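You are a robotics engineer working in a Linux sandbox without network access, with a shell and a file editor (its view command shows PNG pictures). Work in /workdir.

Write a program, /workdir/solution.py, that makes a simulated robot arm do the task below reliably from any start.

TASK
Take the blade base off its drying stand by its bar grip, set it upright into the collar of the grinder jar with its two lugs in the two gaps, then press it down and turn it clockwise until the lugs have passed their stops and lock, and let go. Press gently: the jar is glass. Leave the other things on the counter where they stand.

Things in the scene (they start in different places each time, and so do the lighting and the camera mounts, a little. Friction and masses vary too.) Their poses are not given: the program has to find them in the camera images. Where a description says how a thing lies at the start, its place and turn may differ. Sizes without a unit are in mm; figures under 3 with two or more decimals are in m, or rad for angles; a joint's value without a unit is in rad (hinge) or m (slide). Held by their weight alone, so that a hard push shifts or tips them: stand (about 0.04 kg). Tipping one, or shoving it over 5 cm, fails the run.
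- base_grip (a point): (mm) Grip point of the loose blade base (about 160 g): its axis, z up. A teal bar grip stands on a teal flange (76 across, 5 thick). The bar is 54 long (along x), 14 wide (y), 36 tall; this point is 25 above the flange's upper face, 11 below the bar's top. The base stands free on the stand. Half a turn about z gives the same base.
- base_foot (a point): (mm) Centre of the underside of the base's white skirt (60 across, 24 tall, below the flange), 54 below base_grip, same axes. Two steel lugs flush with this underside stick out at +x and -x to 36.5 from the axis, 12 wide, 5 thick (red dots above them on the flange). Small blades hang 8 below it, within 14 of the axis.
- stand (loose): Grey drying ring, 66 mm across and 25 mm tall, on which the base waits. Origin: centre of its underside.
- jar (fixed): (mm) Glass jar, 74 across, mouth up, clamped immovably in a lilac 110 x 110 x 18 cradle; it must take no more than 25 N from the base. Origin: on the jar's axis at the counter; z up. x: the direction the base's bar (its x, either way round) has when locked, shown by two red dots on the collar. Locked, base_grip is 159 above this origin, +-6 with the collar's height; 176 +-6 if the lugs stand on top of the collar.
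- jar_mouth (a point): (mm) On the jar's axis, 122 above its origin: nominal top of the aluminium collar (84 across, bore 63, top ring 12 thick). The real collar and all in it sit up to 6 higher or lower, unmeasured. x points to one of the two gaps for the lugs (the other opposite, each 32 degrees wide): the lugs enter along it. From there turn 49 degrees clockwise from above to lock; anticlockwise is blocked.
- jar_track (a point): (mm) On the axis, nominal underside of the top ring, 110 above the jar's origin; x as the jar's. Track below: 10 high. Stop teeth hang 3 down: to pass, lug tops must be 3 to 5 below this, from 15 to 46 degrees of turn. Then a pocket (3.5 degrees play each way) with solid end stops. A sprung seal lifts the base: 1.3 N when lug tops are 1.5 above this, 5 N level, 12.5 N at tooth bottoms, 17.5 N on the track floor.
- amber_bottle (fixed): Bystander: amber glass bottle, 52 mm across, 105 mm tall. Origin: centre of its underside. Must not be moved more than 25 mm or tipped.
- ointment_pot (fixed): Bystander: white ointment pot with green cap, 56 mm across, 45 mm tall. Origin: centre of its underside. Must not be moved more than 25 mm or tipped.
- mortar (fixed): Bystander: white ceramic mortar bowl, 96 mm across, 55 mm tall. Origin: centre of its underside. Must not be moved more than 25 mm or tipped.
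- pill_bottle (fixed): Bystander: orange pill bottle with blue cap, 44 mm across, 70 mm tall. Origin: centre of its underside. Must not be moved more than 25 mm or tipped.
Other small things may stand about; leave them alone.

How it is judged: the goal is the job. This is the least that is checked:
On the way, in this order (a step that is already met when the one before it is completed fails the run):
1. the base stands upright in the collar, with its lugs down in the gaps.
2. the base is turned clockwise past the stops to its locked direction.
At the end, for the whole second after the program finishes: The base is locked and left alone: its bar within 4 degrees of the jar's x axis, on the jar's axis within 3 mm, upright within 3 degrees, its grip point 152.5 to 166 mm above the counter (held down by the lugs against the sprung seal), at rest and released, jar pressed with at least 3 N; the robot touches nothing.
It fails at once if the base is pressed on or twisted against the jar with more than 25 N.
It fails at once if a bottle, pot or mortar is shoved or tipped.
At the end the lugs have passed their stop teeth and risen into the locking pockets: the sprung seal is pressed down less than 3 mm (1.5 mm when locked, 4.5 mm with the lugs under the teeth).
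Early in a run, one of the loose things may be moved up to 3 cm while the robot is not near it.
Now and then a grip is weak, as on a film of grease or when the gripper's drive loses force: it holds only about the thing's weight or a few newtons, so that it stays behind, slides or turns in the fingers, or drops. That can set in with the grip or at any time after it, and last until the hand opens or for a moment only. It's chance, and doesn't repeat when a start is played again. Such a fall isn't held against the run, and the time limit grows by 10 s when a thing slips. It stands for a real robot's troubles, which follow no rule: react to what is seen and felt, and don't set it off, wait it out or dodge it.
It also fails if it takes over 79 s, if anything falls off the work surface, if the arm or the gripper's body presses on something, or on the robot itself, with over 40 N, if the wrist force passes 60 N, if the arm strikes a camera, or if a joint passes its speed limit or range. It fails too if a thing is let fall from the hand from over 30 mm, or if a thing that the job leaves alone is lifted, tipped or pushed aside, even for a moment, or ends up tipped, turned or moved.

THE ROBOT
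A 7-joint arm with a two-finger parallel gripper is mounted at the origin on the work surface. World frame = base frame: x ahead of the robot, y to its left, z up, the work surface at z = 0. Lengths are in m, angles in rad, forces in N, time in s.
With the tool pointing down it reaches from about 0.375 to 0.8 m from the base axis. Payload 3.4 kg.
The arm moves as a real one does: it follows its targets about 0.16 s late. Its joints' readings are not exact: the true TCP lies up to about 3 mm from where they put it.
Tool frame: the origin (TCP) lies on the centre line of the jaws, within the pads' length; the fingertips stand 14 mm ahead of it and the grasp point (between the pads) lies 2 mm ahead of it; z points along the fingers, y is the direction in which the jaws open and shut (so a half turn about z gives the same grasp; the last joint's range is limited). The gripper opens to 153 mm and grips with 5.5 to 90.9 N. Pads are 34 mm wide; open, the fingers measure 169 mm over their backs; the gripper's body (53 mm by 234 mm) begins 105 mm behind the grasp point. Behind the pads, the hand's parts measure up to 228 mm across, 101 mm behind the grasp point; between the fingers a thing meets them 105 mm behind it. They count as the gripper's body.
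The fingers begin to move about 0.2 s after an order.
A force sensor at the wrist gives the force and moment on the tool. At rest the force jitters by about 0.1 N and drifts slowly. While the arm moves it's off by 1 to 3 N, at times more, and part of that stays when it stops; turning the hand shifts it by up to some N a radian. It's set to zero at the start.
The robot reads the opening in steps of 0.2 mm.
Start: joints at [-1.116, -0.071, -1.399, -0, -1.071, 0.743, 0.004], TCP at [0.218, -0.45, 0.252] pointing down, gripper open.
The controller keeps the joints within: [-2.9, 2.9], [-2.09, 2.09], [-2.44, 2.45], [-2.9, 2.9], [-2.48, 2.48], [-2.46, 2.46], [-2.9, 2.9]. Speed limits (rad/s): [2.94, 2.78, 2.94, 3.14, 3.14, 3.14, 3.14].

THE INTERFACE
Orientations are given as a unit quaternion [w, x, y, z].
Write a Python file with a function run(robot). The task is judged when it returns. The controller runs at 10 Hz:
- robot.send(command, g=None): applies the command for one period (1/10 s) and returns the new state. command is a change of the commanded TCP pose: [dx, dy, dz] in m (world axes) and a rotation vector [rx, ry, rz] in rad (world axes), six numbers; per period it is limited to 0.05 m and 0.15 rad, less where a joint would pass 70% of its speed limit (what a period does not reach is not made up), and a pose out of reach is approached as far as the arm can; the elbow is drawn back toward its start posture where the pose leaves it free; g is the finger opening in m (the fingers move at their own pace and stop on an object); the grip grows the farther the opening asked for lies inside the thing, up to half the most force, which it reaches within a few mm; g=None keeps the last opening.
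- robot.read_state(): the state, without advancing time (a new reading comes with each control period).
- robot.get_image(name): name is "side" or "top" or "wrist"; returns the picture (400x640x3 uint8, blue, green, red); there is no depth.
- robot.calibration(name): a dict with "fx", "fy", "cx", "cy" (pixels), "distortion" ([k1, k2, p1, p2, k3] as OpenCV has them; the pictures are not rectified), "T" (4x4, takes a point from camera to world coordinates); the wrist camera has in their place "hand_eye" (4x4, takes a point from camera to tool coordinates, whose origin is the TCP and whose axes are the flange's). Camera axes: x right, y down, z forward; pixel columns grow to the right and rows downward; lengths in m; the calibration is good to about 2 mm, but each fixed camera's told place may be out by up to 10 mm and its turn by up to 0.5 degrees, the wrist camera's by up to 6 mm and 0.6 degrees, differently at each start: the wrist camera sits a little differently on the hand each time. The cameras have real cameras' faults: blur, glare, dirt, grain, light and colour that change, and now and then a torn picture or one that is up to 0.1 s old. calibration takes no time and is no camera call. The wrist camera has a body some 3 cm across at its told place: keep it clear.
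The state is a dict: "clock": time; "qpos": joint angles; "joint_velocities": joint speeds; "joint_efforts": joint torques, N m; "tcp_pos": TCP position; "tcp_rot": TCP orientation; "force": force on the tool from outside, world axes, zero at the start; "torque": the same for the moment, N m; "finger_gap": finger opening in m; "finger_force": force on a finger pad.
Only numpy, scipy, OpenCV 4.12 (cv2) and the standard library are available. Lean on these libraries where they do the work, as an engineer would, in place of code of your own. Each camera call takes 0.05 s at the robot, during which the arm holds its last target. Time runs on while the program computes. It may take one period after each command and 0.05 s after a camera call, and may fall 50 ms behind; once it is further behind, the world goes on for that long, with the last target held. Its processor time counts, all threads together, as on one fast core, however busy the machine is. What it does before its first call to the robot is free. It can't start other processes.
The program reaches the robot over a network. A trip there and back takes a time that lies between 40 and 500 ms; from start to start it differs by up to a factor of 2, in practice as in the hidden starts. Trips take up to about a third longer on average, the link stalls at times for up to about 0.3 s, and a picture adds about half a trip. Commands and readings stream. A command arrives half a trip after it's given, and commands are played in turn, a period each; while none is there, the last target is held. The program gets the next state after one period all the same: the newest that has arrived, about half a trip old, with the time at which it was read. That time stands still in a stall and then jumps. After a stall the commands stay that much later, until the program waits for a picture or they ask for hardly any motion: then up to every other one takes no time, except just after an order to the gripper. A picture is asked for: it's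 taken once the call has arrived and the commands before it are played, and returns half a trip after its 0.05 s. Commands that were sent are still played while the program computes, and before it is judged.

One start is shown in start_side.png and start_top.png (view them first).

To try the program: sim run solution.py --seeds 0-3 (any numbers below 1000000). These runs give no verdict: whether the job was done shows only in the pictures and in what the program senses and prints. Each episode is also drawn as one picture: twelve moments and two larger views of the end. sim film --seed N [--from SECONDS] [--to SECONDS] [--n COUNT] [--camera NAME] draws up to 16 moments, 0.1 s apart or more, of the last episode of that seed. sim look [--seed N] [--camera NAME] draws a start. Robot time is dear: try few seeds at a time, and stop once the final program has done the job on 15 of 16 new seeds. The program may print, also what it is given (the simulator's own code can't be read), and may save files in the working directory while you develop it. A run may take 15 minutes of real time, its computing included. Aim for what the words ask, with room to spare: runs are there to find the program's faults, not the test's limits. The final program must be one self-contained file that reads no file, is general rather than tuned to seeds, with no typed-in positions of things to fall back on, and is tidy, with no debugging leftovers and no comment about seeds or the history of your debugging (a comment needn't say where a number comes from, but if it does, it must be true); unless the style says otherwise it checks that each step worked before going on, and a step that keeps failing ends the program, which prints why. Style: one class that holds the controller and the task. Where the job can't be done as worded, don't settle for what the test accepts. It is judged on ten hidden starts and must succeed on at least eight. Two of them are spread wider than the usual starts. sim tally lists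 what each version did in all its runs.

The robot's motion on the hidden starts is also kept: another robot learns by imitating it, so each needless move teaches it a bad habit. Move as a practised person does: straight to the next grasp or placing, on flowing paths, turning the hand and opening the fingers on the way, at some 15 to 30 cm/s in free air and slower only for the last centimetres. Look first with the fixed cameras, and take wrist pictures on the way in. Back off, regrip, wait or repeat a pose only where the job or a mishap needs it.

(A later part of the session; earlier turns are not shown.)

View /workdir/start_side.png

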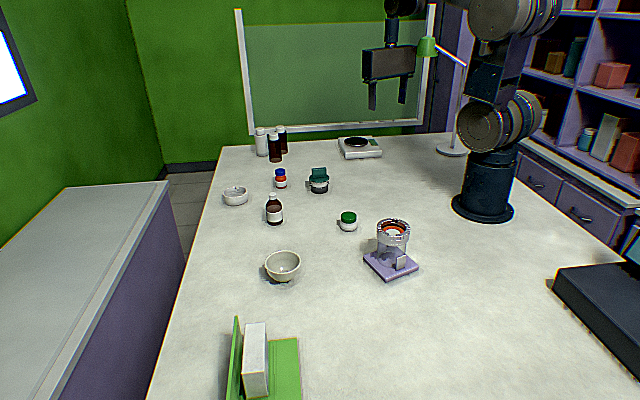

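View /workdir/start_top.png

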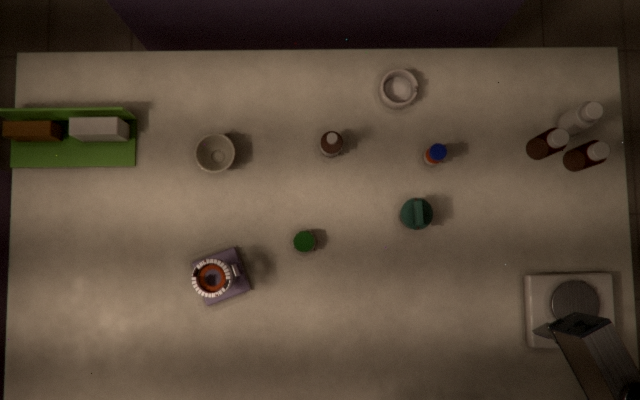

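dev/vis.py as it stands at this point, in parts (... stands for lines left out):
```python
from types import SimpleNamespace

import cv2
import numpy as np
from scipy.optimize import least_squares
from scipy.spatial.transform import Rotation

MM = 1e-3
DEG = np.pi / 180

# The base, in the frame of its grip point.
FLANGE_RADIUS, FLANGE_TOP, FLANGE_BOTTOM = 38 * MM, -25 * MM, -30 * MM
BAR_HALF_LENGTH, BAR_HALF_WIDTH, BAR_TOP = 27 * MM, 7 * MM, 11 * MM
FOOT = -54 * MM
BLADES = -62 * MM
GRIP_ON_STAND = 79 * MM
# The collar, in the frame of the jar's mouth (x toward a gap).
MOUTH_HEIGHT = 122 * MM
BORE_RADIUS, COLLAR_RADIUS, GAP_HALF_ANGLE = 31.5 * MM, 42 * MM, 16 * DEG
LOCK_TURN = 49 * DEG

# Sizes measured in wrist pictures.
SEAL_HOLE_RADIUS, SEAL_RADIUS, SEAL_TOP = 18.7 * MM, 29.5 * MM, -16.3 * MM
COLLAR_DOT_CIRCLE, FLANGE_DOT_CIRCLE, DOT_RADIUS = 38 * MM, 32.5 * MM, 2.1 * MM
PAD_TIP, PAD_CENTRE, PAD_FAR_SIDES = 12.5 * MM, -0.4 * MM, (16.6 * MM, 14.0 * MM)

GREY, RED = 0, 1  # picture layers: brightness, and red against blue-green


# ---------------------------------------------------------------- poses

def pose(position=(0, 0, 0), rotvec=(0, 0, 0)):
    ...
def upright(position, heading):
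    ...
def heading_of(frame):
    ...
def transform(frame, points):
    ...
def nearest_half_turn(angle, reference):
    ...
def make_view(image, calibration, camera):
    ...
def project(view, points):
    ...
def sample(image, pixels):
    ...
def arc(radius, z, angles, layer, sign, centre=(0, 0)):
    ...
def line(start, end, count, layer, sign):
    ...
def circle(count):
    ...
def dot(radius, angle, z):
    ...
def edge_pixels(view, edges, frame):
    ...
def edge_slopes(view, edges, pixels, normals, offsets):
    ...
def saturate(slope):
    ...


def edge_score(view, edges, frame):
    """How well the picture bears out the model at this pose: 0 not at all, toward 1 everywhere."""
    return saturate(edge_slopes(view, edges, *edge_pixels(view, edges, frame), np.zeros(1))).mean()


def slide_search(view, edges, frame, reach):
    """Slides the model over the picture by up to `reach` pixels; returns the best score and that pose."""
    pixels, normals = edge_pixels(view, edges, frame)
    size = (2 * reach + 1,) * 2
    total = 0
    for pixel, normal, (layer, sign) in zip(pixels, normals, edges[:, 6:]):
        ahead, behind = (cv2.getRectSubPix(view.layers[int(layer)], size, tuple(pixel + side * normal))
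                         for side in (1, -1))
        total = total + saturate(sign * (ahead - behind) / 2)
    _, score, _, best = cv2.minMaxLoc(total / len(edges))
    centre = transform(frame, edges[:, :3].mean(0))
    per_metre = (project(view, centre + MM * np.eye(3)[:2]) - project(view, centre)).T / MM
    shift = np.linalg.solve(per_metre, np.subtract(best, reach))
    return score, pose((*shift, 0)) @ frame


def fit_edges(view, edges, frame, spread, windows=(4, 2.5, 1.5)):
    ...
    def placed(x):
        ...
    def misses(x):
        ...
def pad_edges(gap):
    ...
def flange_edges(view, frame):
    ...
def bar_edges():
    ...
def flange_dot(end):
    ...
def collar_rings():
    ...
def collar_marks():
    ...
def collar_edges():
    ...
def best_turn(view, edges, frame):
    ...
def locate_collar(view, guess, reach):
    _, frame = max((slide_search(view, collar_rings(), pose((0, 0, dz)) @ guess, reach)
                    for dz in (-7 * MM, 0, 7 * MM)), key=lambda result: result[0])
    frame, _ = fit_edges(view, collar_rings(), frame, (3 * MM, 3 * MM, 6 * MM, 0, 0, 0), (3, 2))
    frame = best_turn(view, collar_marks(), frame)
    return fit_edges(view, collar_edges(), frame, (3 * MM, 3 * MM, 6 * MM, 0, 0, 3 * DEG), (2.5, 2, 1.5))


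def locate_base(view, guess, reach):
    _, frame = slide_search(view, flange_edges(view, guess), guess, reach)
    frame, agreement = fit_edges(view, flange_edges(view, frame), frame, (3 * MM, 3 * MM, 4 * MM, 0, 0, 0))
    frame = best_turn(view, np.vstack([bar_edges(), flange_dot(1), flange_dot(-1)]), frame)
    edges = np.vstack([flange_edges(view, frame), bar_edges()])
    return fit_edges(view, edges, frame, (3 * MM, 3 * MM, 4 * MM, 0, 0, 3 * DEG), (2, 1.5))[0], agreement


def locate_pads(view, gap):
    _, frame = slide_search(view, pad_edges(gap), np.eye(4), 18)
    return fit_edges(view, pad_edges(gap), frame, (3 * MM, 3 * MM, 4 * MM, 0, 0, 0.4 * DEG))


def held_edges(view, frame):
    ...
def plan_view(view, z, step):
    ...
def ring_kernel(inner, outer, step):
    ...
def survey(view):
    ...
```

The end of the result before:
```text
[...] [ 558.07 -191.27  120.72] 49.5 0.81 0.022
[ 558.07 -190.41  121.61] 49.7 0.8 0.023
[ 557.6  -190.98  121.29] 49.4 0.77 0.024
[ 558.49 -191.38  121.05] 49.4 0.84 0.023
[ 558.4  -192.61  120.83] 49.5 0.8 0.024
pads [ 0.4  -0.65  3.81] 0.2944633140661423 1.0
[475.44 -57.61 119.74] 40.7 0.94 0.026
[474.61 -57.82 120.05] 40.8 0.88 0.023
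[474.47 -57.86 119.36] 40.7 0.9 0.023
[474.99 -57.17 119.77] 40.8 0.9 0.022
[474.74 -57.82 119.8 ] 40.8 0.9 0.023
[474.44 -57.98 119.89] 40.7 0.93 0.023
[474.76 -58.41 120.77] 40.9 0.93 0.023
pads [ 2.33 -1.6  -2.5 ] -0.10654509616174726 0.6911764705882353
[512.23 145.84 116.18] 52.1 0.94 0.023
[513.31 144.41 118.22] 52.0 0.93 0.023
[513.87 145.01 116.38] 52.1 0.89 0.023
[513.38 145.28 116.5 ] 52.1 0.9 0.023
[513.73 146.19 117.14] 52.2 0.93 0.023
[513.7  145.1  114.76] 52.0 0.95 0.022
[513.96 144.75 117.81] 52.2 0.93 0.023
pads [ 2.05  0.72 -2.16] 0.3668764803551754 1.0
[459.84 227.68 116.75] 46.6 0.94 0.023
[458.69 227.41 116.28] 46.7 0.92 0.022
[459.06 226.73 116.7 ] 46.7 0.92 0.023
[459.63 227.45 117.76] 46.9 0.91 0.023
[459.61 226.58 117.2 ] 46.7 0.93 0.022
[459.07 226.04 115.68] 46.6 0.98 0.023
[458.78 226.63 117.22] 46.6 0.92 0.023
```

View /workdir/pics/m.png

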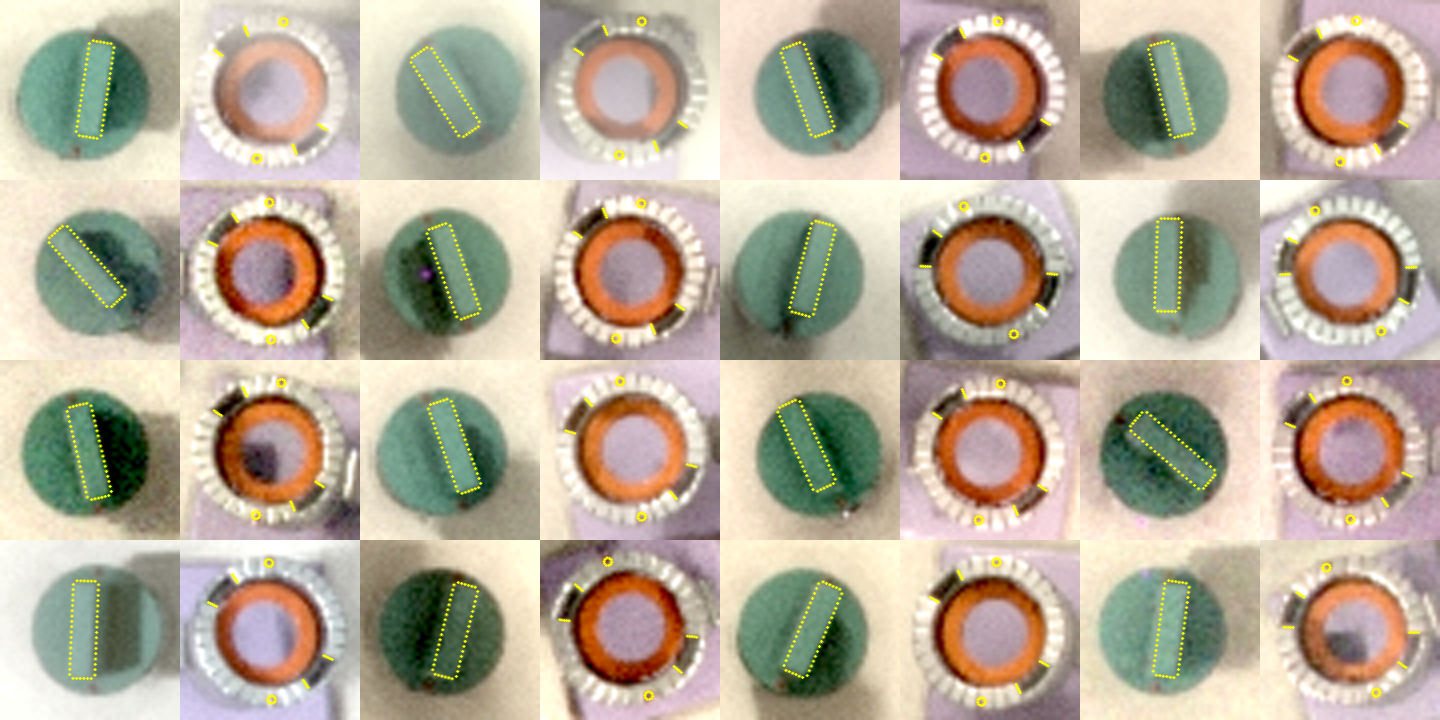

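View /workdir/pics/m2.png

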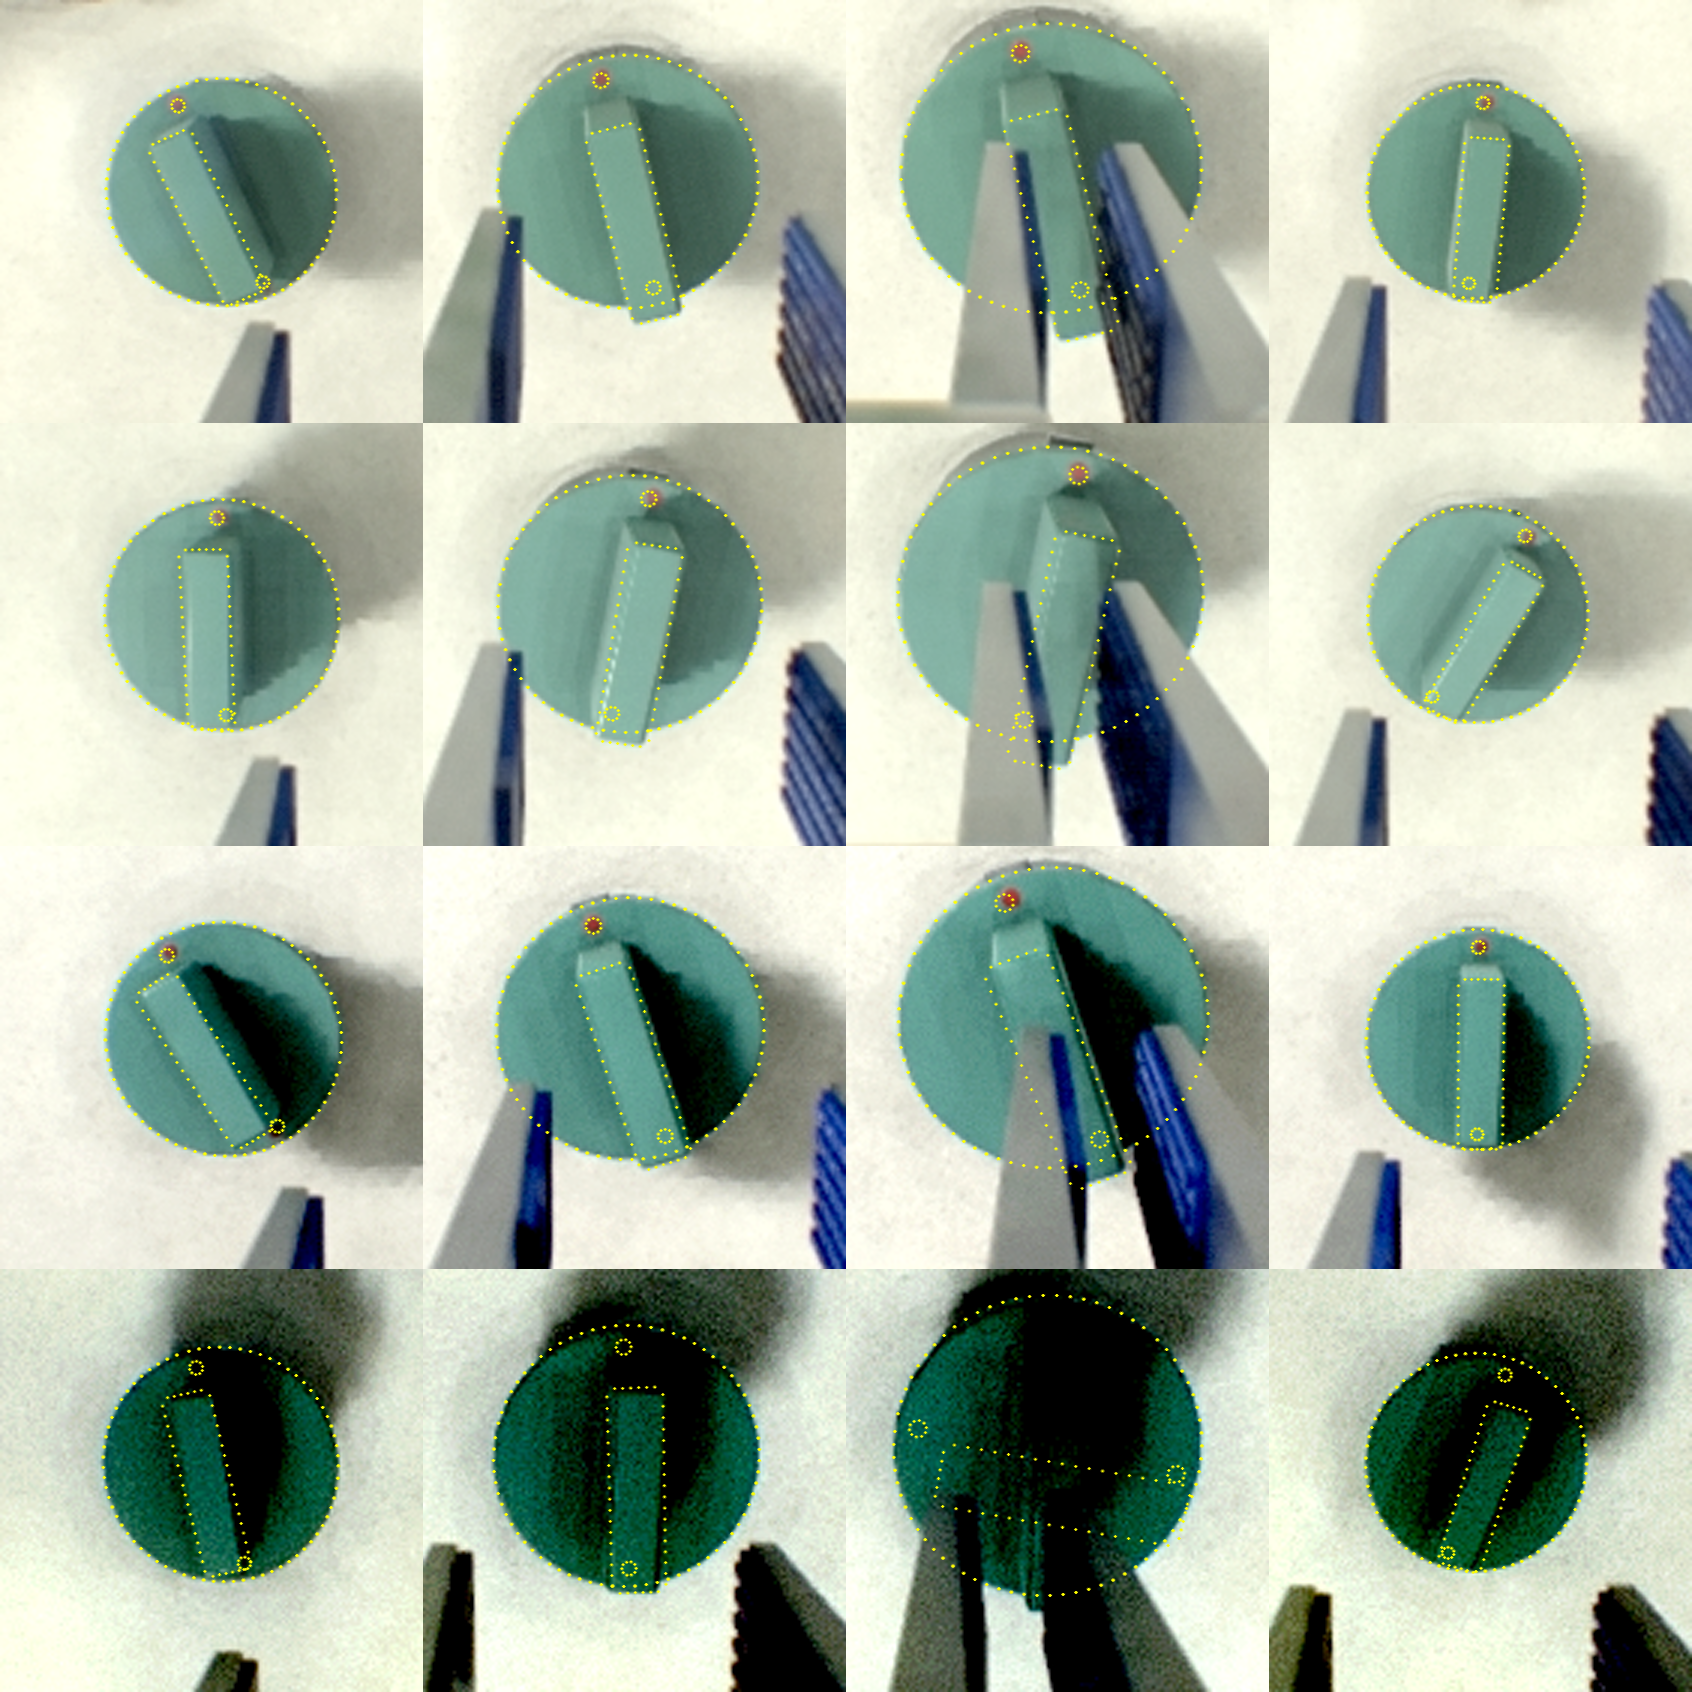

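```bash
cd /workdir/dev; python3 - <<'E'
s=open('vis.py').read()
s=s.replace("(16.6 * MM, 14.0 * MM)","(16.15 * MM, 14.45 * MM)").replace("38 * MM, 32.5 * MM, 2.1","38 * MM, 33 * MM, 2.1")
s=s.replace('''def slide_search(view, edges, frame, reach):
    """Slides the model over the picture by up to `reach` pixels; returns the best score and that pose."""
''','''def slide_search(view, edges, guess, reach, heights=(0,)):
    """The best pose among those that are `heights` above the guess and up to `reach` pixels to its side."""
    return max((best_slide(view, edges, pose((0, 0, dz)) @ guess, reach) for dz in heights),
               key=lambda result: result[0])[1]


def best_slide(view, edges, frame, reach):
''')
s=s.replace('''    _, frame = max((slide_search(view, collar_rings(), pose((0, 0, dz)) @ guess, reach)
                    for dz in (-7 * MM, 0, 7 * MM)), key=lambda result: result[0])
''','''    frame = slide_search(view, collar_rings(), guess, reach, (-7 * MM, 0, 7 * MM))
''')
s=s.replace("_, frame = slide_search(view, flange_edges(view, guess), guess, reach)","frame = slide_search(view, flange_edges(view, guess), guess, reach)")
s=s.replace("_, frame = slide_search(view, pad_edges(gap), np.eye(4), 18)","frame = slide_search(view, pad_edges(gap), np.eye(4), 20, np.arange(-6, 7, 2) * MM)")
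open('vis.py','w').write(s)
E
python3 t2.py; python3 t1.py | head -16
cat > ctl.py <<'E'


HAND_DOWN = pose(rotvec=(np.pi, 0, 0))
PERIOD = 0.1
GRASP_DEPTH = 6 * MM
CARRY_HEIGHT = 205 * MM


def hand_down(position, heading):
    return upright(position, heading) @ HAND_DOWN


def turn_between(start, end):
    return Rotation.from_matrix(end[:3, :3] @ start[:3, :3].T).as_rotvec()


class Task:
    def __init__(self, robot):
        self.robot = robot
        self.state = robot.read_state()
        self.target = self.tool()
        self.cameras = {name: robot.calibration(name) for name in ("top", "wrist")}
        self.hand_eye = self.cameras["wrist"]["hand_eye"]

    def tool(self):
        return pose(self.state["tcp_pos"], Rotation.from_quat(self.state["tcp_rot"], scalar_first=True).as_rotvec())

    def step(self, target=None, gap=None):
        target = self.target if target is None else target
        self.state = self.robot.send(np.r_[target[:3, 3] - self.target[:3, 3], turn_between(self.target, target)], gap)
        self.target = target

    def move(self, goal, via=(), speed=0.28, gap=None):
        start = self.target
        points = np.array([start[:3, 3], *via, goal[:3, 3]])
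        curve = BPoly(points[:, None], [0, 1])(np.linspace(0, 1, 60))
        run = np.r_[0, np.cumsum(np.linalg.norm(np.diff(curve, axis=0), axis=1))] + np.arange(60) * 1e-9
        turn = turn_between(start, goal)
        peak = min(speed, np.sqrt(0.4 * run[-1]))
        n = int(np.ceil(max(run[-1] / peak + peak / 0.45, np.linalg.norm(turn) / 0.7) / PERIOD))
        t = np.arange(n) + 0.5
        v = np.minimum(np.minimum(t, n - t) * PERIOD * 0.45, peak)
        for share in np.cumsum(v) / v.sum():
            target = pose(rotvec=turn * share) @ start
            target[:3, 3] = [np.interp(share * run[-1], run, axis) for axis in curve.T]
            self.step(target, gap)

    def wait(self, n, gap=None):
        for _ in range(n):
            self.step(gap=gap)

    def look(self):
        self.wait(3)
        image = self.robot.get_image("wrist")
        self.state = self.robot.read_state()
        return make_view(image, self.cameras["wrist"], self.tool() @ self.hand_eye)

    def run(self):
        np.set_printoptions(precision=2, suppress=True)
        c = self.cameras
        pads, a = locate_pads(make_view(self.robot.get_image("wrist"), c["wrist"], self.hand_eye), self.state["finger_gap"])
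        self.hand_eye = np.linalg.inv(pads) @ self.hand_eye
        base, mouth = survey(make_view(self.robot.get_image("top"), c["top"], c["top"]["T"]))
        h = nearest_half_turn(heading_of(base), np.pi)
        self.move(hand_down(base[:3, 3] + (0, 0, 0.085), h), gap=0.07)
        base, a = locate_base(self.look(), base, 60)
        print('base', base[:3, 3] / MM, heading_of(base) / DEG, a)
        h = nearest_half_turn(heading_of(base), h)
        p = base[:3, 3] - (0, 0, GRASP_DEPTH)
        self.move(hand_down(p, h), [p + (0, 0, 0.06), p + (0, 0, 0.03)], 0.15, gap=0.04)
        self.wait(2)
        self.wait(6, 0.0)
        H = nearest_half_turn(heading_of(mouth), 215 * DEG)
        best = None
        for hh in np.linspace(H, h, 5):
            for b in np.arange(-75, 76, 15) * DEG:
                o = hand_down((0, 0, 0), hh)[:3, :3] @ (0.021 - 0.1 * np.cos(b), -0.004 + 0.1 * np.sin(b), 0)
                q = np.r_[mouth[:2, 3] - o[:2], CARRY_HEIGHT]
                cost = np.linalg.norm((q - p)[:2]) + np.linalg.norm(o) + 0.03 * abs(H - hh)
                if best is None or cost < best[0]:
                    best = cost, hand_down(q, hh)
        up = np.r_[p[:2], CARRY_HEIGHT]
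        self.move(best[1], [up, up, up])
        view = self.look()
        mouth, a = locate_collar(view, mouth, 35)
        print('mouth', mouth[:3, 3] / MM, heading_of(mouth) / DEG, a)
        guess = self.tool() @ HAND_DOWN @ pose((0, 0, GRASP_DEPTH))
        held, a = fit_edges(view, held_edges(view, guess), guess, (3 * MM, 1 * MM, 3 * MM, 0, 0, 0))
        hold = np.linalg.inv(self.tool()) @ held
        print('hold', hold[:3, 3] / MM, a)
        H = nearest_half_turn(heading_of(mouth), H)
        axis = upright(mouth[:3, 3], H)

        def at(z, turn=0):
            return axis @ upright((0, 0, z - FOOT), -turn) @ np.linalg.inv(hold)
        goal = at(6 * MM)
        top = np.r_[goal[:2, 3], CARRY_HEIGHT]
        self.move(goal, [top, top], 0.2)
        trim = np.zeros(3)
        z = 6 * MM

        def go(z, turn=0):
            self.step(pose(trim) @ at(z, turn))
            b = np.linalg.inv(axis) @ self.tool() @ hold
            s = self.state
            print('%.2f cmd %.2f %.1f' % (s['clock'], z / MM, turn / DEG), (b[:3, 3] + (0, 0, FOOT)) / MM, '%.1f' % (-heading_of(b) / DEG), s['force'] - f0, s['torque'] - m0, '%.1f %.1f' % (s['finger_gap'] / MM, s['finger_force']))
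            return (s['force'] - f0)[2]
        f0, m0 = self.state['force'], self.state['torque']
        for i in range(12):
            go(z)
            if i > 4:
                trim[:2] += 0.15 * (at(z)[:2, 3] - self.tool()[:2, 3])
        f0, m0 = self.state['force'], self.state['torque']
        f = 0
        while f < 13 and z > -0.026:
            z -= 1 * MM if -13 * MM < z < -3 * MM or z > 3 * MM else 0.4 * MM
            f = go(z)
        for i in range(12):
            z -= 0.06 * MM * (15.5 - f)
            f = go(z)
        if z < -0.014:
            for t in np.linspace(0, 1, 30):
                go(z, LOCK_TURN * t * t * (3 - 2 * t))
                if abs(self.state['torque'][2] - m0[2]) > 0.7:
                    return
            for i in range(4):
                go(z, LOCK_TURN)
            while f > 0 and z < -0.012:
                z += 0.4 * MM
                f = go(z, LOCK_TURN)
        self.wait(5, 0.04)
        self.move(pose((0, 0, 0.06)) @ self.target)
        base, a = locate_base(self.look(), at(-0.017, LOCK_TURN) @ hold, 10)
        b = np.linalg.inv(axis) @ base
        print('end', b[:3, 3] / MM, heading_of(b) / DEG, a)


def run(robot):
    Task(robot).run()
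E
cat > wrap.py <<'E'


_run = run
def run(robot):
    import pickle, os
    class W:
        def __init__(s): s.log=[]; s.shots=[]
        def send(s,c,g=None):
            st=robot.send(c,g); s.log.append((np.array(c),g,st)); return st
        def read_state(s): return robot.read_state()
        def calibration(s,n): return robot.calibration(n)
        def get_image(s,n):
            im=robot.get_image(n); s.shots.append((n,im,robot.read_state())); return im
    w=W()
    try: _run(w)
    finally:
        cal={n:robot.calibration(n) for n in ('top','side','wrist')}
        key='%d'%abs(cal['top']['T'][:2,3]@[1e6,1e4])
        print('key',key)
        pickle.dump(dict(cal=cal,log=w.log,shots=w.shots),open('/workdir/data/r_%s.pkl'%key,'wb'))
E
sed -i 's/^from scipy.optimize/from scipy.interpolate import BPoly\nfrom scipy.optimize/' vis.py
cat vis.py ctl.py wrap.py > x1.py; cd ..; sim run dev/x1.py --seeds 0-0
```

```text
{'SEAL_HOLE_RADIUS': np.float64(18.72), 'SEAL_TOP': np.float64(-16.47), 'COLLAR_DOT_CIRCLE': np.float64(38.44), 'DOT_RADIUS': np.float64(2.02), 'BORE_RADIUS': np.float64(31.67), 'COLLAR_RADIUS': np.float64(41.99)} [-0. -0.  0.] 153.51527785567973
[[ 0.24 -0.12 -0.   -0.17  0.1   0.05 -0.47 -0.01 -1.8  -0.08 -0.02 -0.02]
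 [-0.07  0.01  0.    0.01 -0.16  0.02  0.37 -0.06 -0.87  0.02 -0.19  0.09]
 [-0.12  0.13  0.    0.1  -0.08 -0.05  0.22 -0.   -0.48 -0.07 -0.44  0.04]
 [-0.37 -0.07  0.   -0.2  -0.23  0.12  0.7   0.04 -0.64  0.28  0.13 -0.09]]
[-0.03  0.34  0.03  0.19] 0.15936236183058614
[ 0.02 -0.12 -0.01 -0.  ] 0.1721937875807233
[ 0.07 -0.26  0.03 -0.04] 0.1674086104686628
[ 0.05 -0.43  0.07 -0.24] 0.1480168665115966
[ 4.93 -1.82 -2.23] -0.06 1.0
[ 6.2  -3.19  0.92] 0.7 1.0
[4.92 3.53 2.33] 0.06 1.0
[ 0.27  0.2  -3.82] 0.4 1.0
[ 1.37 -4.19 -3.64] 0.64 1.0
[ 1.38  5.08 -4.38] 0.34 1.0
[ 4.13 -1.69 -1.56] 0.3 1.0
[ 4.35  3.47 -1.09] 0.08 1.0
[ 5.94 -1.93  0.02] 0.78 1.0
[ 1.48 -0.5  -3.16] 0.21 1.0
[ 0.38 -0.64  3.82] 0.02 1.0
[ 2.12 -2.27 -4.93] 0.15 1.0
[-2.3  -2.14  2.22] 0.68 1.0
[ 3.33  0.98 -1.89] 0.86 1.0
[ 2.03  0.71 -2.2 ] 0.11 1.0
[ 1.2  -3.33 -2.37] 0.49 1.0
seed 0: ran (25.19 s, 0.07 s of it while the program computed)
  peaks (forces smoothed over 0.04 s; joint_speed as a share of its limit): {'wrist_N': 14.73, 'joint_speed': 0.19}
  printed:
    base [ 523.45 -205.24   73.17] -8.587967549186171 0.8333333333333334
    mouth [540.24  85.35 124.55] 38.119954410538135 0.9119170984455959
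    hold [ 0.67 -0.43 -6.85] 0.7448979591836735
    8.33 cmd 6.00 0.0 [ 0.97 -0.1  12.47] -0.1 [-0.01 -1.84 -1.06] [-0.11  0.02 -0.01] 13.9 30.2
    8.43 cmd 6.00 0.0 [ 1.74 -0.41  6.91] -0.0 [-0.54 -1.41 -1.54] [-0.12  0.03 -0.01] 13.9 30.2
    8.53 cmd 6.00 0.0 [1.11 0.15 6.07] 0.0 [ 0.04 -0.97 -0.72] [-0.14 -0.   -0.  ] 13.9 30.2
    8.63 cmd 6.00 0.0 [0.49 0.56 6.42] 0.0 [ 0.01 -1.35 -0.92] [-0.12  0.01 -0.01] 13.9 30.2
    8.73 cmd 6.00 0.0 [0.28 0.73 6.63] 0.0 [ 0.08 -1.13 -0.67] [-0.12  0.02 -0.02] 13.9 30.2
    8.83 cmd 6.00 0.0 [0.26 0.75 6.64] 0.0 [-0.13 -1.16 -0.78] [-0.12  0.02 -0.01] 13.9 30.2
    8.93 cmd 6.00 0.0 [0.26 0.77 6.63] 0.0 [-0.22 -1.13 -0.83] [-0.12  0.01 -0.01] 13.9 30.2
    9.03 cmd 6.00 0.0 [0.26 0.78 6.64] 0.0 [-0.05 -1.16 -0.7 ] [-0.13  0.02 -0.01] 13.9 30.2
    9.13 cmd 6.00 0.0 [0.23 0.74 6.64] 0.0 [-0.12 -1.17 -0.73] [-0.13  0.02 -0.01] 13.9 30.2
    9.23 cmd 6.00 0.0 [0.08 0.56 6.73] 0.0 [-0.17 -1.15 -0.77] [-0.13  0.01 -0.02] 13.9 30.2
    9.33 cmd 6.00 0.0 [-0.07  0.35  6.85] 0.0 [-0.03 -1.1  -0.73] [-0.12  0.02 -0.01] 13.9 30.2
    9.43 cmd 6.00 0.0 [-0.2   0.19  6.94] 0.0 [-0.02 -1.19 -0.73] [-0.12  0.01 -0.02] 13.9 30.2
    9.53 cmd 5.00 0.0 [-0.27  0.07  6.95] 0.0 [ 0.09 -0.03 -0.13] [-0.01  0.    0.01] 13.9 30.2
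    9.63 cmd 4.00 0.0 [-0.2  -0.06  6.82] -0.0 [ 0.02  0.01 -0.01] [-0.01  0.01  0.01] 13.9 30.2
    9.73 cmd 3.00 0.0 [-0.14 -0.13  6.33] 0.0 [-0.07 -0.05 -0.01] [-0.    0.    0.01] 13.9 30.2
    9.83 cmd 2.60 0.0 [-0.03 -0.2   5.45] 0.0 [-0.02 -0.05  0.14] [-0.01  0.    0.01] 13.9 30.2
    9.93 cmd 2.20 0.0 [ 0.04 -0.24  4.5 ] 0.0 [-0.23  0.05 -0.03] [-0.01  0.    0.02] 13.9 30.2
    10.03 cmd 1.80 0.0 [ 0.08 -0.26  3.85] 0.0 [-0.09  0.1  -0.19] [-0.01  0.01  0.01] 13.9 30.2
    10.13 cmd 1.40 0.0 [-0.01 -0.21  3.51] 0.0 [ 0.07 -0.   -0.05] [ 0.   -0.    0.02] 13.9 30.2
    10.23 cmd 1.00 0.0 [-0.09 -0.17  3.11] 0.0 [-0.16  0.06  0.07] [-0.01  0.01  0.01] 13.9 30.2
    10.33 cmd 0.60 0.0 [-0.06 -0.18  2.55] 0.0 [ 0.07 -0.02 -0.07] [-0.01  0.01  0.02] 13.9 30.2
    10.43 cmd 0.20 0.0 [ 0.   -0.22  1.99] 0.0 [ 0.04 -0.02 -0.01] [-0.01  0.    0.02] 13.9 30.2
    10.53 cmd -0.20 0.0 [ 0.02 -0.23  1.53] 0.0 [0.02 0.07 0.02] [0.   0.01 0.01] 13.9 30.2
    10.63 cmd -0.60 0.0 [ 0.02 -0.22  1.12] 0.0 [ 0.06 -0.09  0.17] [-0.01 -0.    0.02] 13.9 30.2
    10.73 cmd -1.00 0.0 [ 0.01 -0.22  0.73] 0.0 [-0.01 -0.03 -0.03] [-0.01 -0.    0.02] 13.9 30.2
    10.83 cmd -1.40 0.0 [ 0.01 -0.22  0.32] 0.0 [-0.12 -0.02  0.09] [-0.01  0.01  0.01] 13.9 30.2
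    10.93 cmd -1.80 0.0 [ 0.02 -0.23 -0.09] 0.0 [ 0.01 -0.05 -0.04] [-0.   -0.    0.02] 13.9 30.2
    11.03 cmd -2.20 0.0 [ 0.02 -0.23 -0.49] 0.0 [-0.04 -0.03  0.06] [-0.    0.01  0.01] 13.9 30.2
    11.13 cmd -2.60 0.0 [ 0.02 -0.23 -0.89] 0.0 [-0.06 -0.16 -0.05] [-0.01  0.01  0.  ] 13.9 30.2
    11.23 cmd -3.00 0.0 [ 0.02 -0.23 -1.29] 0.0 [-0.1   0.19 -0.08] [-0.01  0.01  0.02] 13.9 30.2
    11.33 cmd -4.00 0.0 [ 0.02 -0.23 -1.69] 0.0 [-0.27 -0.02 -0.12] [-0.    0.01  0.02] 13.9 30.2
    11.43 cmd -5.00 0.0 [ 0.01 -0.22 -2.1 ] 0.0 [-0.12  0.11 -0.13] [-0.    0.01  0.01] 13.9 30.2
    11.53 cmd -6.00 0.0 [-0.06 -0.18 -2.72] 0.0 [-0.18 -0.03  0.14] [0.   0.01 0.  ] 13.9 30.2
    11.63 cmd -7.00 0.0 [-0.01 -0.21 -3.69] 0.0 [-0.18 -0.07  0.37] [0.   0.   0.01] 13.9 30.2
    11.73 cmd -8.00 0.0 [ 0.06 -0.25 -4.77] 0.0 [ 0.25 -0.1   0.04] [0.   0.01 0.01] 13.9 30.2
    11.83 cmd -9.00 0.0 [ 0.08 -0.26 -5.79] 0.0 [-0.08 -0.03 -0.1 ] [0.   0.01 0.01] 13.9 30.2
    11.93 cmd -10.00 0.0 [ 0.05 -0.24 -6.75] 0.0 [ 0.33 -0.07  0.01] [-0.    0.    0.02] 13.9 30.2
    12.03 cmd -11.00 0.0 [ 0.02 -0.23 -7.72] 0.0 [ 0.02 -0.2  -0.16] [-0.01 -0.    0.01] 13.9 30.2
    12.13 cmd -12.00 0.0 [ 0.02 -0.23 -8.71] 0.0 [-0.    0.01 -0.13] [-0.    0.    0.01] 13.9 30.2
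    12.23 cmd -13.00 0.0 [ 0.02 -0.23 -9.71] 0.0 [-0.02  0.17  0.06] [-0.01  0.    0.02] 13.9 30.2
    12.33 cmd -13.40 0.0 [  0.02  -0.23 -10.71] 0.0 [0.   0.29 0.25] [-0.    0.    0.02] 13.9 30.2
    12.43 cmd -13.80 0.0 [  0.03  -0.23 -11.7 ] 0.0 [-0.2   0.22  0.02] [-0.01 -0.    0.02] 13.9 30.2
    12.53 cmd -14.20 0.0 [  0.1   -0.27 -12.48] 0.0 [0.01 0.35 0.08] [-0.    0.01  0.01] 13.9 30.2
    12.63 cmd -14.60 0.0 [  0.06  -0.26 -12.92] 0.0 [-0.08  0.19  0.23] [-0.    0.    0.01] 13.9 30.2
    12.73 cmd -15.00 0.0 [ -0.04  -0.24 -13.23] -0.0 [-0.1   0.1   0.03] [-0.    0.01  0.01] 13.9 30.2
    12.83 cmd -15.40 0.0 [ -0.06  -0.24 -13.61] -0.0 [0.02 0.13 0.16] [ 0.   -0.    0.01] 13.9 30.2
    12.93 cmd -15.80 0.0 [ -0.03  -0.26 -14.05] -0.0 [-0.03  0.09  0.03] [-0.    0.    0.01] 13.9 30.2
    13.03 cmd -16.20 0.0 [ -0.    -0.27 -14.49] -0.0 [0.08 0.   0.13] [0.01 0.   0.02] 13.9 30.2
    13.13 cmd -16.60 0.0 [ -0.    -0.27 -14.89] -0.0 [-0.01  0.07  0.26] [-0.01 -0.    0.02] 13.9 30.2
    13.23 cmd -17.00 0.0 [ -0.    -0.27 -15.29] -0.0 [0.06 0.08 0.01] [0.   0.   0.01] 13.9 30.2
    13.33 cmd -17.40 0.0 [ -0.01  -0.27 -15.69] -0.0 [-0.12 -0.01  0.  ] [-0.01 -0.    0.02] 13.9 30.2
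    13.43 cmd -17.80 0.0 [ -0.    -0.27 -16.09] -0.0 [-0.3   0.14  0.19] [-0.01  0.02  0.01] 13.9 30.2
    13.53 cmd -18.20 0.0 [ -0.    -0.27 -16.49] -0.0 [-0.15  0.24 -0.05] [-0.01  0.01  0.01] 13.9 30.2
    13.63 cmd -18.60 0.0 [ -0.    -0.27 -16.89] -0.0 [-0.15  0.03  0.03] [-0.01  0.    0.02] 13.9 30.2
    13.73 cmd -19.00 0.0 [ -0.    -0.27 -17.29] -0.0 [-0.01  0.07  0.1 ] [-0.01  0.01  0.01] 13.9 30.2
    13.83 cmd -19.40 0.0 [ -0.    -0.27 -17.69] -0.0 [-0.22 -0.05  0.08] [-0.    0.01  0.02] 13.9 30.2
    13.93 cmd -19.80 0.0 [ -0.    -0.27 -17.99] -0.0 [-0.57  0.22  1.86] [0.01 0.1  0.02] 13.9 30.2
    14.03 cmd -20.20 0.0 [ -0.    -0.27 -18.28] -0.0 [-0.9   0.26  2.63] [-0.    0.17  0.02] 13.9 30.2
    14.13 cmd -20.60 0.0 [ -0.    -0.27 -18.66] -0.0 [-1.    0.17  3.48] [-0.    0.23  0.01] 13.9 30.2
    14.23 cmd -21.00 0.0 [ -0.01  -0.27 -19.05] -0.0 [-1.3   0.03  4.54] [-0.01  0.28  0.01] 13.9 30.2
    14.33 cmd -21.40 0.0 [ -0.08  -0.24 -19.44] -0.0 [-1.31  1.18  4.81] [0.27 0.3  0.01] 13.9 30.2
    14.43 cmd -21.80 0.0 [ -0.13  -0.22 -19.89] -0.0 [-1.13  1.07  4.54] [0.29 0.27 0.  ] 13.9 30.2
    14.53 cmd -22.20 0.0 [ -0.12  -0.22 -20.37] -0.0 [-0.88  1.23  4.9 ] [0.28 0.24 0.02] 13.9 30.2
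    14.63 cmd -22.60 0.0 [ -0.11  -0.23 -20.82] -0.0 [-0.94  0.87  4.64] [0.25 0.21 0.01] 13.9 30.2
    14.73 cmd -23.00 0.0 [ -0.1   -0.23 -21.23] -0.0 [-0.88  0.98  5.33] [0.24 0.21 0.02] 13.9 30.3
    14.83 cmd -23.40 0.0 [ -0.1   -0.23 -21.56] -0.0 [-1.19  0.93  6.03] [0.21 0.24 0.02] 13.9 30.4
    14.93 cmd -23.80 0.0 [ -0.1   -0.23 -21.89] -0.0 [-1.12  0.86  6.87] [0.19 0.29 0.01] 13.9 30.3
    15.03 cmd -24.20 0.0 [ -0.1   -0.23 -22.23] -0.0 [-1.29  0.8   7.78] [0.18 0.33 0.01] 13.9 30.3
    15.13 cmd -24.60 0.0 [ -0.1   -0.23 -22.54] -0.0 [-1.63  0.9   8.6 ] [0.17 0.39 0.01] 13.9 30.3
    15.23 cmd -25.00 0.0 [ -0.1   -0.23 -22.84] -0.0 [-1.62  0.62  9.29] [0.17 0.43 0.01] 13.9 30.3
    15.33 cmd -25.40 0.0 [ -0.1   -0.23 -23.16] -0.0 [-1.89  0.81 10.06] [0.16 0.48 0.01] 13.9 30.3
    15.43 cmd -25.80 0.0 [ -0.11  -0.23 -23.46] -0.0 [-2.07  0.75 10.82] [ 0.16  0.53 -0.  ] 13.9 30.3
    15.53 cmd -26.20 0.0 [ -0.11  -0.22 -23.77] -0.0 [-2.33  0.67 11.55] [0.16 0.58 0.01] 13.9 30.4
    15.63 cmd -26.44 0.0 [ -0.11  -0.22 -24.08] -0.0 [-2.27  0.71 12.3 ] [0.16 0.63 0.01] 13.9 30.3
    15.73 cmd -26.63 0.0 [ -0.11  -0.22 -24.39] -0.0 [-2.34  0.86 13.14] [0.16 0.67 0.02] 13.9 30.3
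    15.83 cmd -26.77 0.0 [ -0.12  -0.22 -24.65] -0.0 [-2.59  0.93 13.73] [0.16 0.7  0.  ] 13.9 30.3
    15.93 cmd -26.88 0.0 [ -0.12  -0.22 -24.82] -0.0 [-2.67  0.95 14.13] [0.19 0.74 0.02] 13.9 30.3
    16.03 cmd -26.96 0.0 [ -0.12  -0.22 -24.95] -0.0 [-2.82  0.86 14.48] [0.17 0.75 0.01] 13.9 30.3
    16.13 cmd -27.02 0.0 [ -0.12  -0.22 -25.05] -0.0 [-2.98  0.9  14.67] [0.16 0.78 0.01] 13.9 30.3
    16.23 cmd -27.07 0.0 [ -0.12  -0.22 -25.12] -0.0 [-2.97  0.99 14.79] [0.17 0.79 0.  ] 13.9 30.2
    16.33 cmd -27.11 0.0 [ -0.12  -0.22 -25.18] -0.0 [-3.1   0.89 15.05] [0.17 0.8  0.01] 13.9 30.2
    16.40 cmd -27.14 0.0 [ -0.12  -0.22 -25.21] -0.0 [-3.2   0.86 15.04] [0.18 0.8  0.01] 13.9 30.2
    16.53 cmd -27.17 0.0 [ -0.13  -0.22 -25.26] -0.0 [-3.22  0.91 15.23] [0.17 0.82 0.02] 13.9 30.2
    16.63 cmd -27.18 0.0 [ -0.12  -0.22 -25.29] -0.0 [-3.13  0.85 15.25] [0.17 0.82 0.01] 13.9 30.2
    16.73 cmd -27.20 0.0 [ -0.13  -0.22 -25.31] -0.0 [-3.13  1.03 15.35] [0.17 0.83 0.01] 13.9 30.2
    16.83 cmd -27.20 0.0 [ -0.13  -0.22 -25.32] -0.0 [-3.19  0.98 15.25] [0.17 0.83 0.  ] 13.9 30.2
    16.93 cmd -27.20 0.2 [ -0.12  -0.22 -25.34] -0.0 [-3.08  0.92 15.4 ] [0.17 0.83 0.01] 13.9 30.2
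    17.03 cmd -27.20 0.7 [ -0.13  -0.22 -25.34] -0.0 [-3.14  0.91 15.38] [0.18 0.84 0.01] 13.9 30.2
    17.13 cmd -27.20 1.5 [ -0.13  -0.22 -25.35] 0.1 [-3.13  0.96 15.5 ] [0.17 0.83 0.07] 13.9 30.3
    17.23 cmd -27.20 2.5 [ -0.19  -0.17 -25.34] 0.4 [-2.75 -0.06 15.43] [-0.03  0.73  0.1 ] 13.9 30.3
    17.33 cmd -27.20 3.9 [ -0.3   -0.08 -25.33] 1.0 [-2.37  0.07 15.16] [-0.04  0.64  0.1 ] 13.9 30.2
    17.43 cmd -27.20 5.4 [ -0.42   0.03 -25.31] 1.9 [-2.05 -0.14 15.  ] [-0.07  0.55  0.11] 13.9 30.2
    17.53 cmd -27.20 7.2 [ -0.48   0.13 -25.31] 3.1 [-1.66 -0.16 14.68] [-0.13  0.49  0.11] 13.9 30.2
    17.63 cmd -27.20 9.1 [ -0.51   0.23 -25.31] 4.4 [-1.47 -0.09 14.95] [-0.18  0.43  0.12] 13.9 30.2
    17.73 cmd -27.20 11.2 [ -0.54   0.3  -25.32] 6.1 [-1.49 -0.3  15.17] [-0.22  0.38  0.12] 13.9 30.2
    17.83 cmd -27.20 13.5 [ -0.56   0.35 -25.33] 7.9 [-1.11 -0.33 15.37] [-0.25  0.35  0.12] 13.9 30.2
    17.93 cmd -27.20 15.8 [ -0.57   0.39 -25.35] 9.9 [-0.99 -0.34 15.66] [-0.27  0.32  0.12] 13.9 30.2
    18.03 cmd -27.20 18.2 [ -0.58   0.41 -25.36] 12.0 [-1.   -0.54 15.51] [-0.27  0.29  0.12] 13.9 30.2
    18.13 cmd -27.20 20.7 [ -0.58   0.42 -25.38] 14.3 [-1.13 -0.44 15.39] [-0.27  0.28  0.13] 13.9 30.2
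    18.23 cmd -27.20 23.2 [ -0.57   0.42 -25.4 ] 16.6 [-1.11 -0.83 15.29] [-0.26  0.28  0.12] 13.9 30.2
    18.33 cmd -27.20 25.8 [ -0.56   0.4  -25.43] 19.1 [-0.65 -0.38 15.8 ] [-0.25  0.29  0.12] 13.9 30.2
    18.43 cmd -27.20 28.3 [ -0.55   0.38 -25.45] 21.5 [-1.11  0.01 15.86] [-0.22  0.3   0.13] 13.9 30.2
    18.53 cmd -27.20 30.8 [ -0.55   0.36 -25.48] 24.1 [-0.96  0.13 16.06] [-0.2   0.29  0.14] 13.9 30.2
    18.63 cmd -27.20 33.2 [ -0.54   0.34 -25.51] 26.6 [-0.93  0.57 15.38] [-0.18  0.3   0.14] 13.9 30.2
    18.73 cmd -27.20 35.5 [ -0.53   0.31 -25.53] 29.1 [-0.85  0.55 15.98] [-0.16  0.31  0.14] 13.9 30.2
    18.83 cmd -27.20 37.8 [ -0.53   0.29 -25.56] 31.5 [-0.9   1.13 15.95] [-0.14  0.3   0.13] 13.9 30.2
    18.93 cmd -27.20 39.9 [ -0.52   0.27 -25.58] 33.9 [-0.56  0.91 15.67] [-0.13  0.31  0.14] 13.9 30.2
    19.03 cmd -27.20 41.8 [ -0.52   0.25 -25.6 ] 36.2 [-0.85  0.85 16.05] [-0.1   0.31  0.15] 13.9 30.2
    19.13 cmd -27.20 43.6 [ -0.52   0.24 -25.63] 38.4 [-0.85  0.77 16.14] [-0.08  0.32  0.14] 13.9 30.2
    19.23 cmd -27.20 45.1 [ -0.52   0.22 -25.65] 40.4 [-1.02  1.34 16.32] [-0.07  0.33  0.13] 13.9 30.2
    19.33 cmd -27.20 46.5 [ -0.52   0.2  -25.66] 42.3 [-0.98  0.98 15.7 ] [-0.06  0.32  0.14] 13.9 30.2
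    19.43 cmd -27.20 47.5 [ -0.52   0.19 -25.66] 44.0 [-0.92  1.37 16.21] [-0.06  0.38  0.15] 13.9 30.2
    19.53 cmd -27.20 48.3 [ -0.52   0.18 -25.68] 45.5 [-0.93  1.27 16.17] [-0.05  0.38  0.14] 13.9 30.2
    19.63 cmd -27.20 48.8 [ -0.53   0.17 -25.68] 46.7 [-0.9   1.66 16.24] [-0.04  0.41  0.14] 13.9 30.2
    19.73 cmd -27.20 49.0 [ -0.52   0.16 -25.69] 47.7 [-1.02  1.39 16.41] [-0.05  0.42  0.16] 13.9 30.2
    19.83 cmd -27.20 49.0 [ -0.52   0.16 -25.69] 48.3 [-1.06  1.33 16.1 ] [-0.05  0.44  0.14] 13.9 30.2
    19.93 cmd -27.20 49.0 [ -0.52   0.16 -25.69] 48.7 [-1.    1.47 16.19] [-0.05  0.43  0.15] 13.9 30.2
    20.03 cmd -27.20 49.0 [ -0.52   0.15 -25.7 ] 48.9 [-0.92  1.37 16.26] [-0.05  0.43  0.15] 13.9 30.2
    20.13 cmd -27.20 49.0 [ -0.52   0.15 -25.69] 48.9 [-1.    1.47 16.36] [-0.04  0.44  0.15] 13.9 30.2
    20.23 cmd -26.80 49.0 [ -0.53   0.16 -25.69] 49.0 [-0.89  1.42 16.25] [-0.05  0.43  0.15] 13.9 30.2
    20.33 cmd -26.40 49.0 [ -0.53   0.16 -25.69] 49.0 [-0.97  1.49 16.25] [-0.06  0.43  0.16] 13.9 30.2
    20.43 cmd -26.00 49.0 [ -0.55   0.17 -25.64] 49.0 [-1.89  1.11 15.43] [-0.12  0.72  0.14] 13.9 30.3
    20.53 cmd -25.60 49.0 [ -0.55   0.17 -25.47] 49.0 [-1.77  1.14 14.95] [-0.14  0.69  0.14] 13.9 30.2
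    20.63 cmd -25.20 49.0 [ -0.56   0.17 -25.22] 49.0 [-1.93  0.98 14.12] [-0.13  0.73  0.13] 13.9 30.2
    20.73 cmd -24.80 49.0 [ -0.56   0.18 -24.96] 49.0 [-1.88  1.26 13.51] [-0.13  0.67  0.13] 13.9 30.2
    20.83 cmd -24.40 49.0 [ -0.56   0.18 -24.7 ] 49.0 [-1.7   1.09 13.15] [-0.12  0.63  0.13] 13.9 30.2
    20.93 cmd -24.00 49.0 [ -0.56   0.18 -24.44] 49.0 [-1.51  1.12 12.12] [-0.1   0.57  0.12] 13.9 30.1
    21.03 cmd -23.60 49.0 [ -0.57   0.18 -24.18] 49.0 [-1.31  1.22 11.62] [-0.1   0.53  0.11] 13.9 30.1
    21.13 cmd -23.20 49.0 [ -0.57   0.18 -23.92] 49.0 [-1.09  1.26 10.93] [-0.1   0.46  0.11] 13.9 30.1
    21.23 cmd -22.80 49.0 [ -0.57   0.18 -23.65] 49.0 [-0.76  1.22 10.45] [-0.1   0.41  0.1 ] 13.9 30.1
    21.33 cmd -22.40 49.0 [ -0.57   0.18 -23.39] 49.0 [-0.57  1.29  9.77] [-0.09  0.36  0.11] 13.9 30.1
    21.43 cmd -22.00 49.0 [ -0.58   0.18 -23.12] 49.0 [-0.58  1.32  9.15] [-0.06  0.31  0.09] 13.9 30.1
    21.53 cmd -21.60 49.0 [ -0.58   0.19 -22.86] 49.0 [-0.47  1.54  8.58] [-0.06  0.26  0.1 ] 13.9 30.1
    21.63 cmd -21.20 49.0 [ -0.58   0.18 -22.57] 49.0 [-0.14  1.36  7.65] [-0.06  0.21  0.08] 13.9 30.1
    21.73 cmd -20.80 49.0 [ -0.57   0.18 -22.25] 49.0 [0.   1.5  6.91] [-0.03  0.17  0.07] 13.9 30.1
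    21.83 cmd -20.40 49.0 [ -0.57   0.18 -21.93] 49.0 [0.3  1.62 6.3 ] [-0.03  0.12  0.07] 13.9 30.1
    21.93 cmd -20.00 49.0 [ -0.55   0.17 -21.51] 49.0 [1.2  1.68 5.55] [ 0.03 -0.12  0.05] 13.9 30.0
    22.03 cmd -19.60 49.0 [ -0.45   0.09 -20.91] 49.0 [ 1.76  2.97 -1.21] [ 0.35 -0.29  0.05] 13.9 29.5
    end [-0.45 -0.83 33.61] -51.134562124067855 0.5416666666666666
    key 433942
seed 0 drawn, picture: /workdir/pics/film_25_0.png
1 run
```

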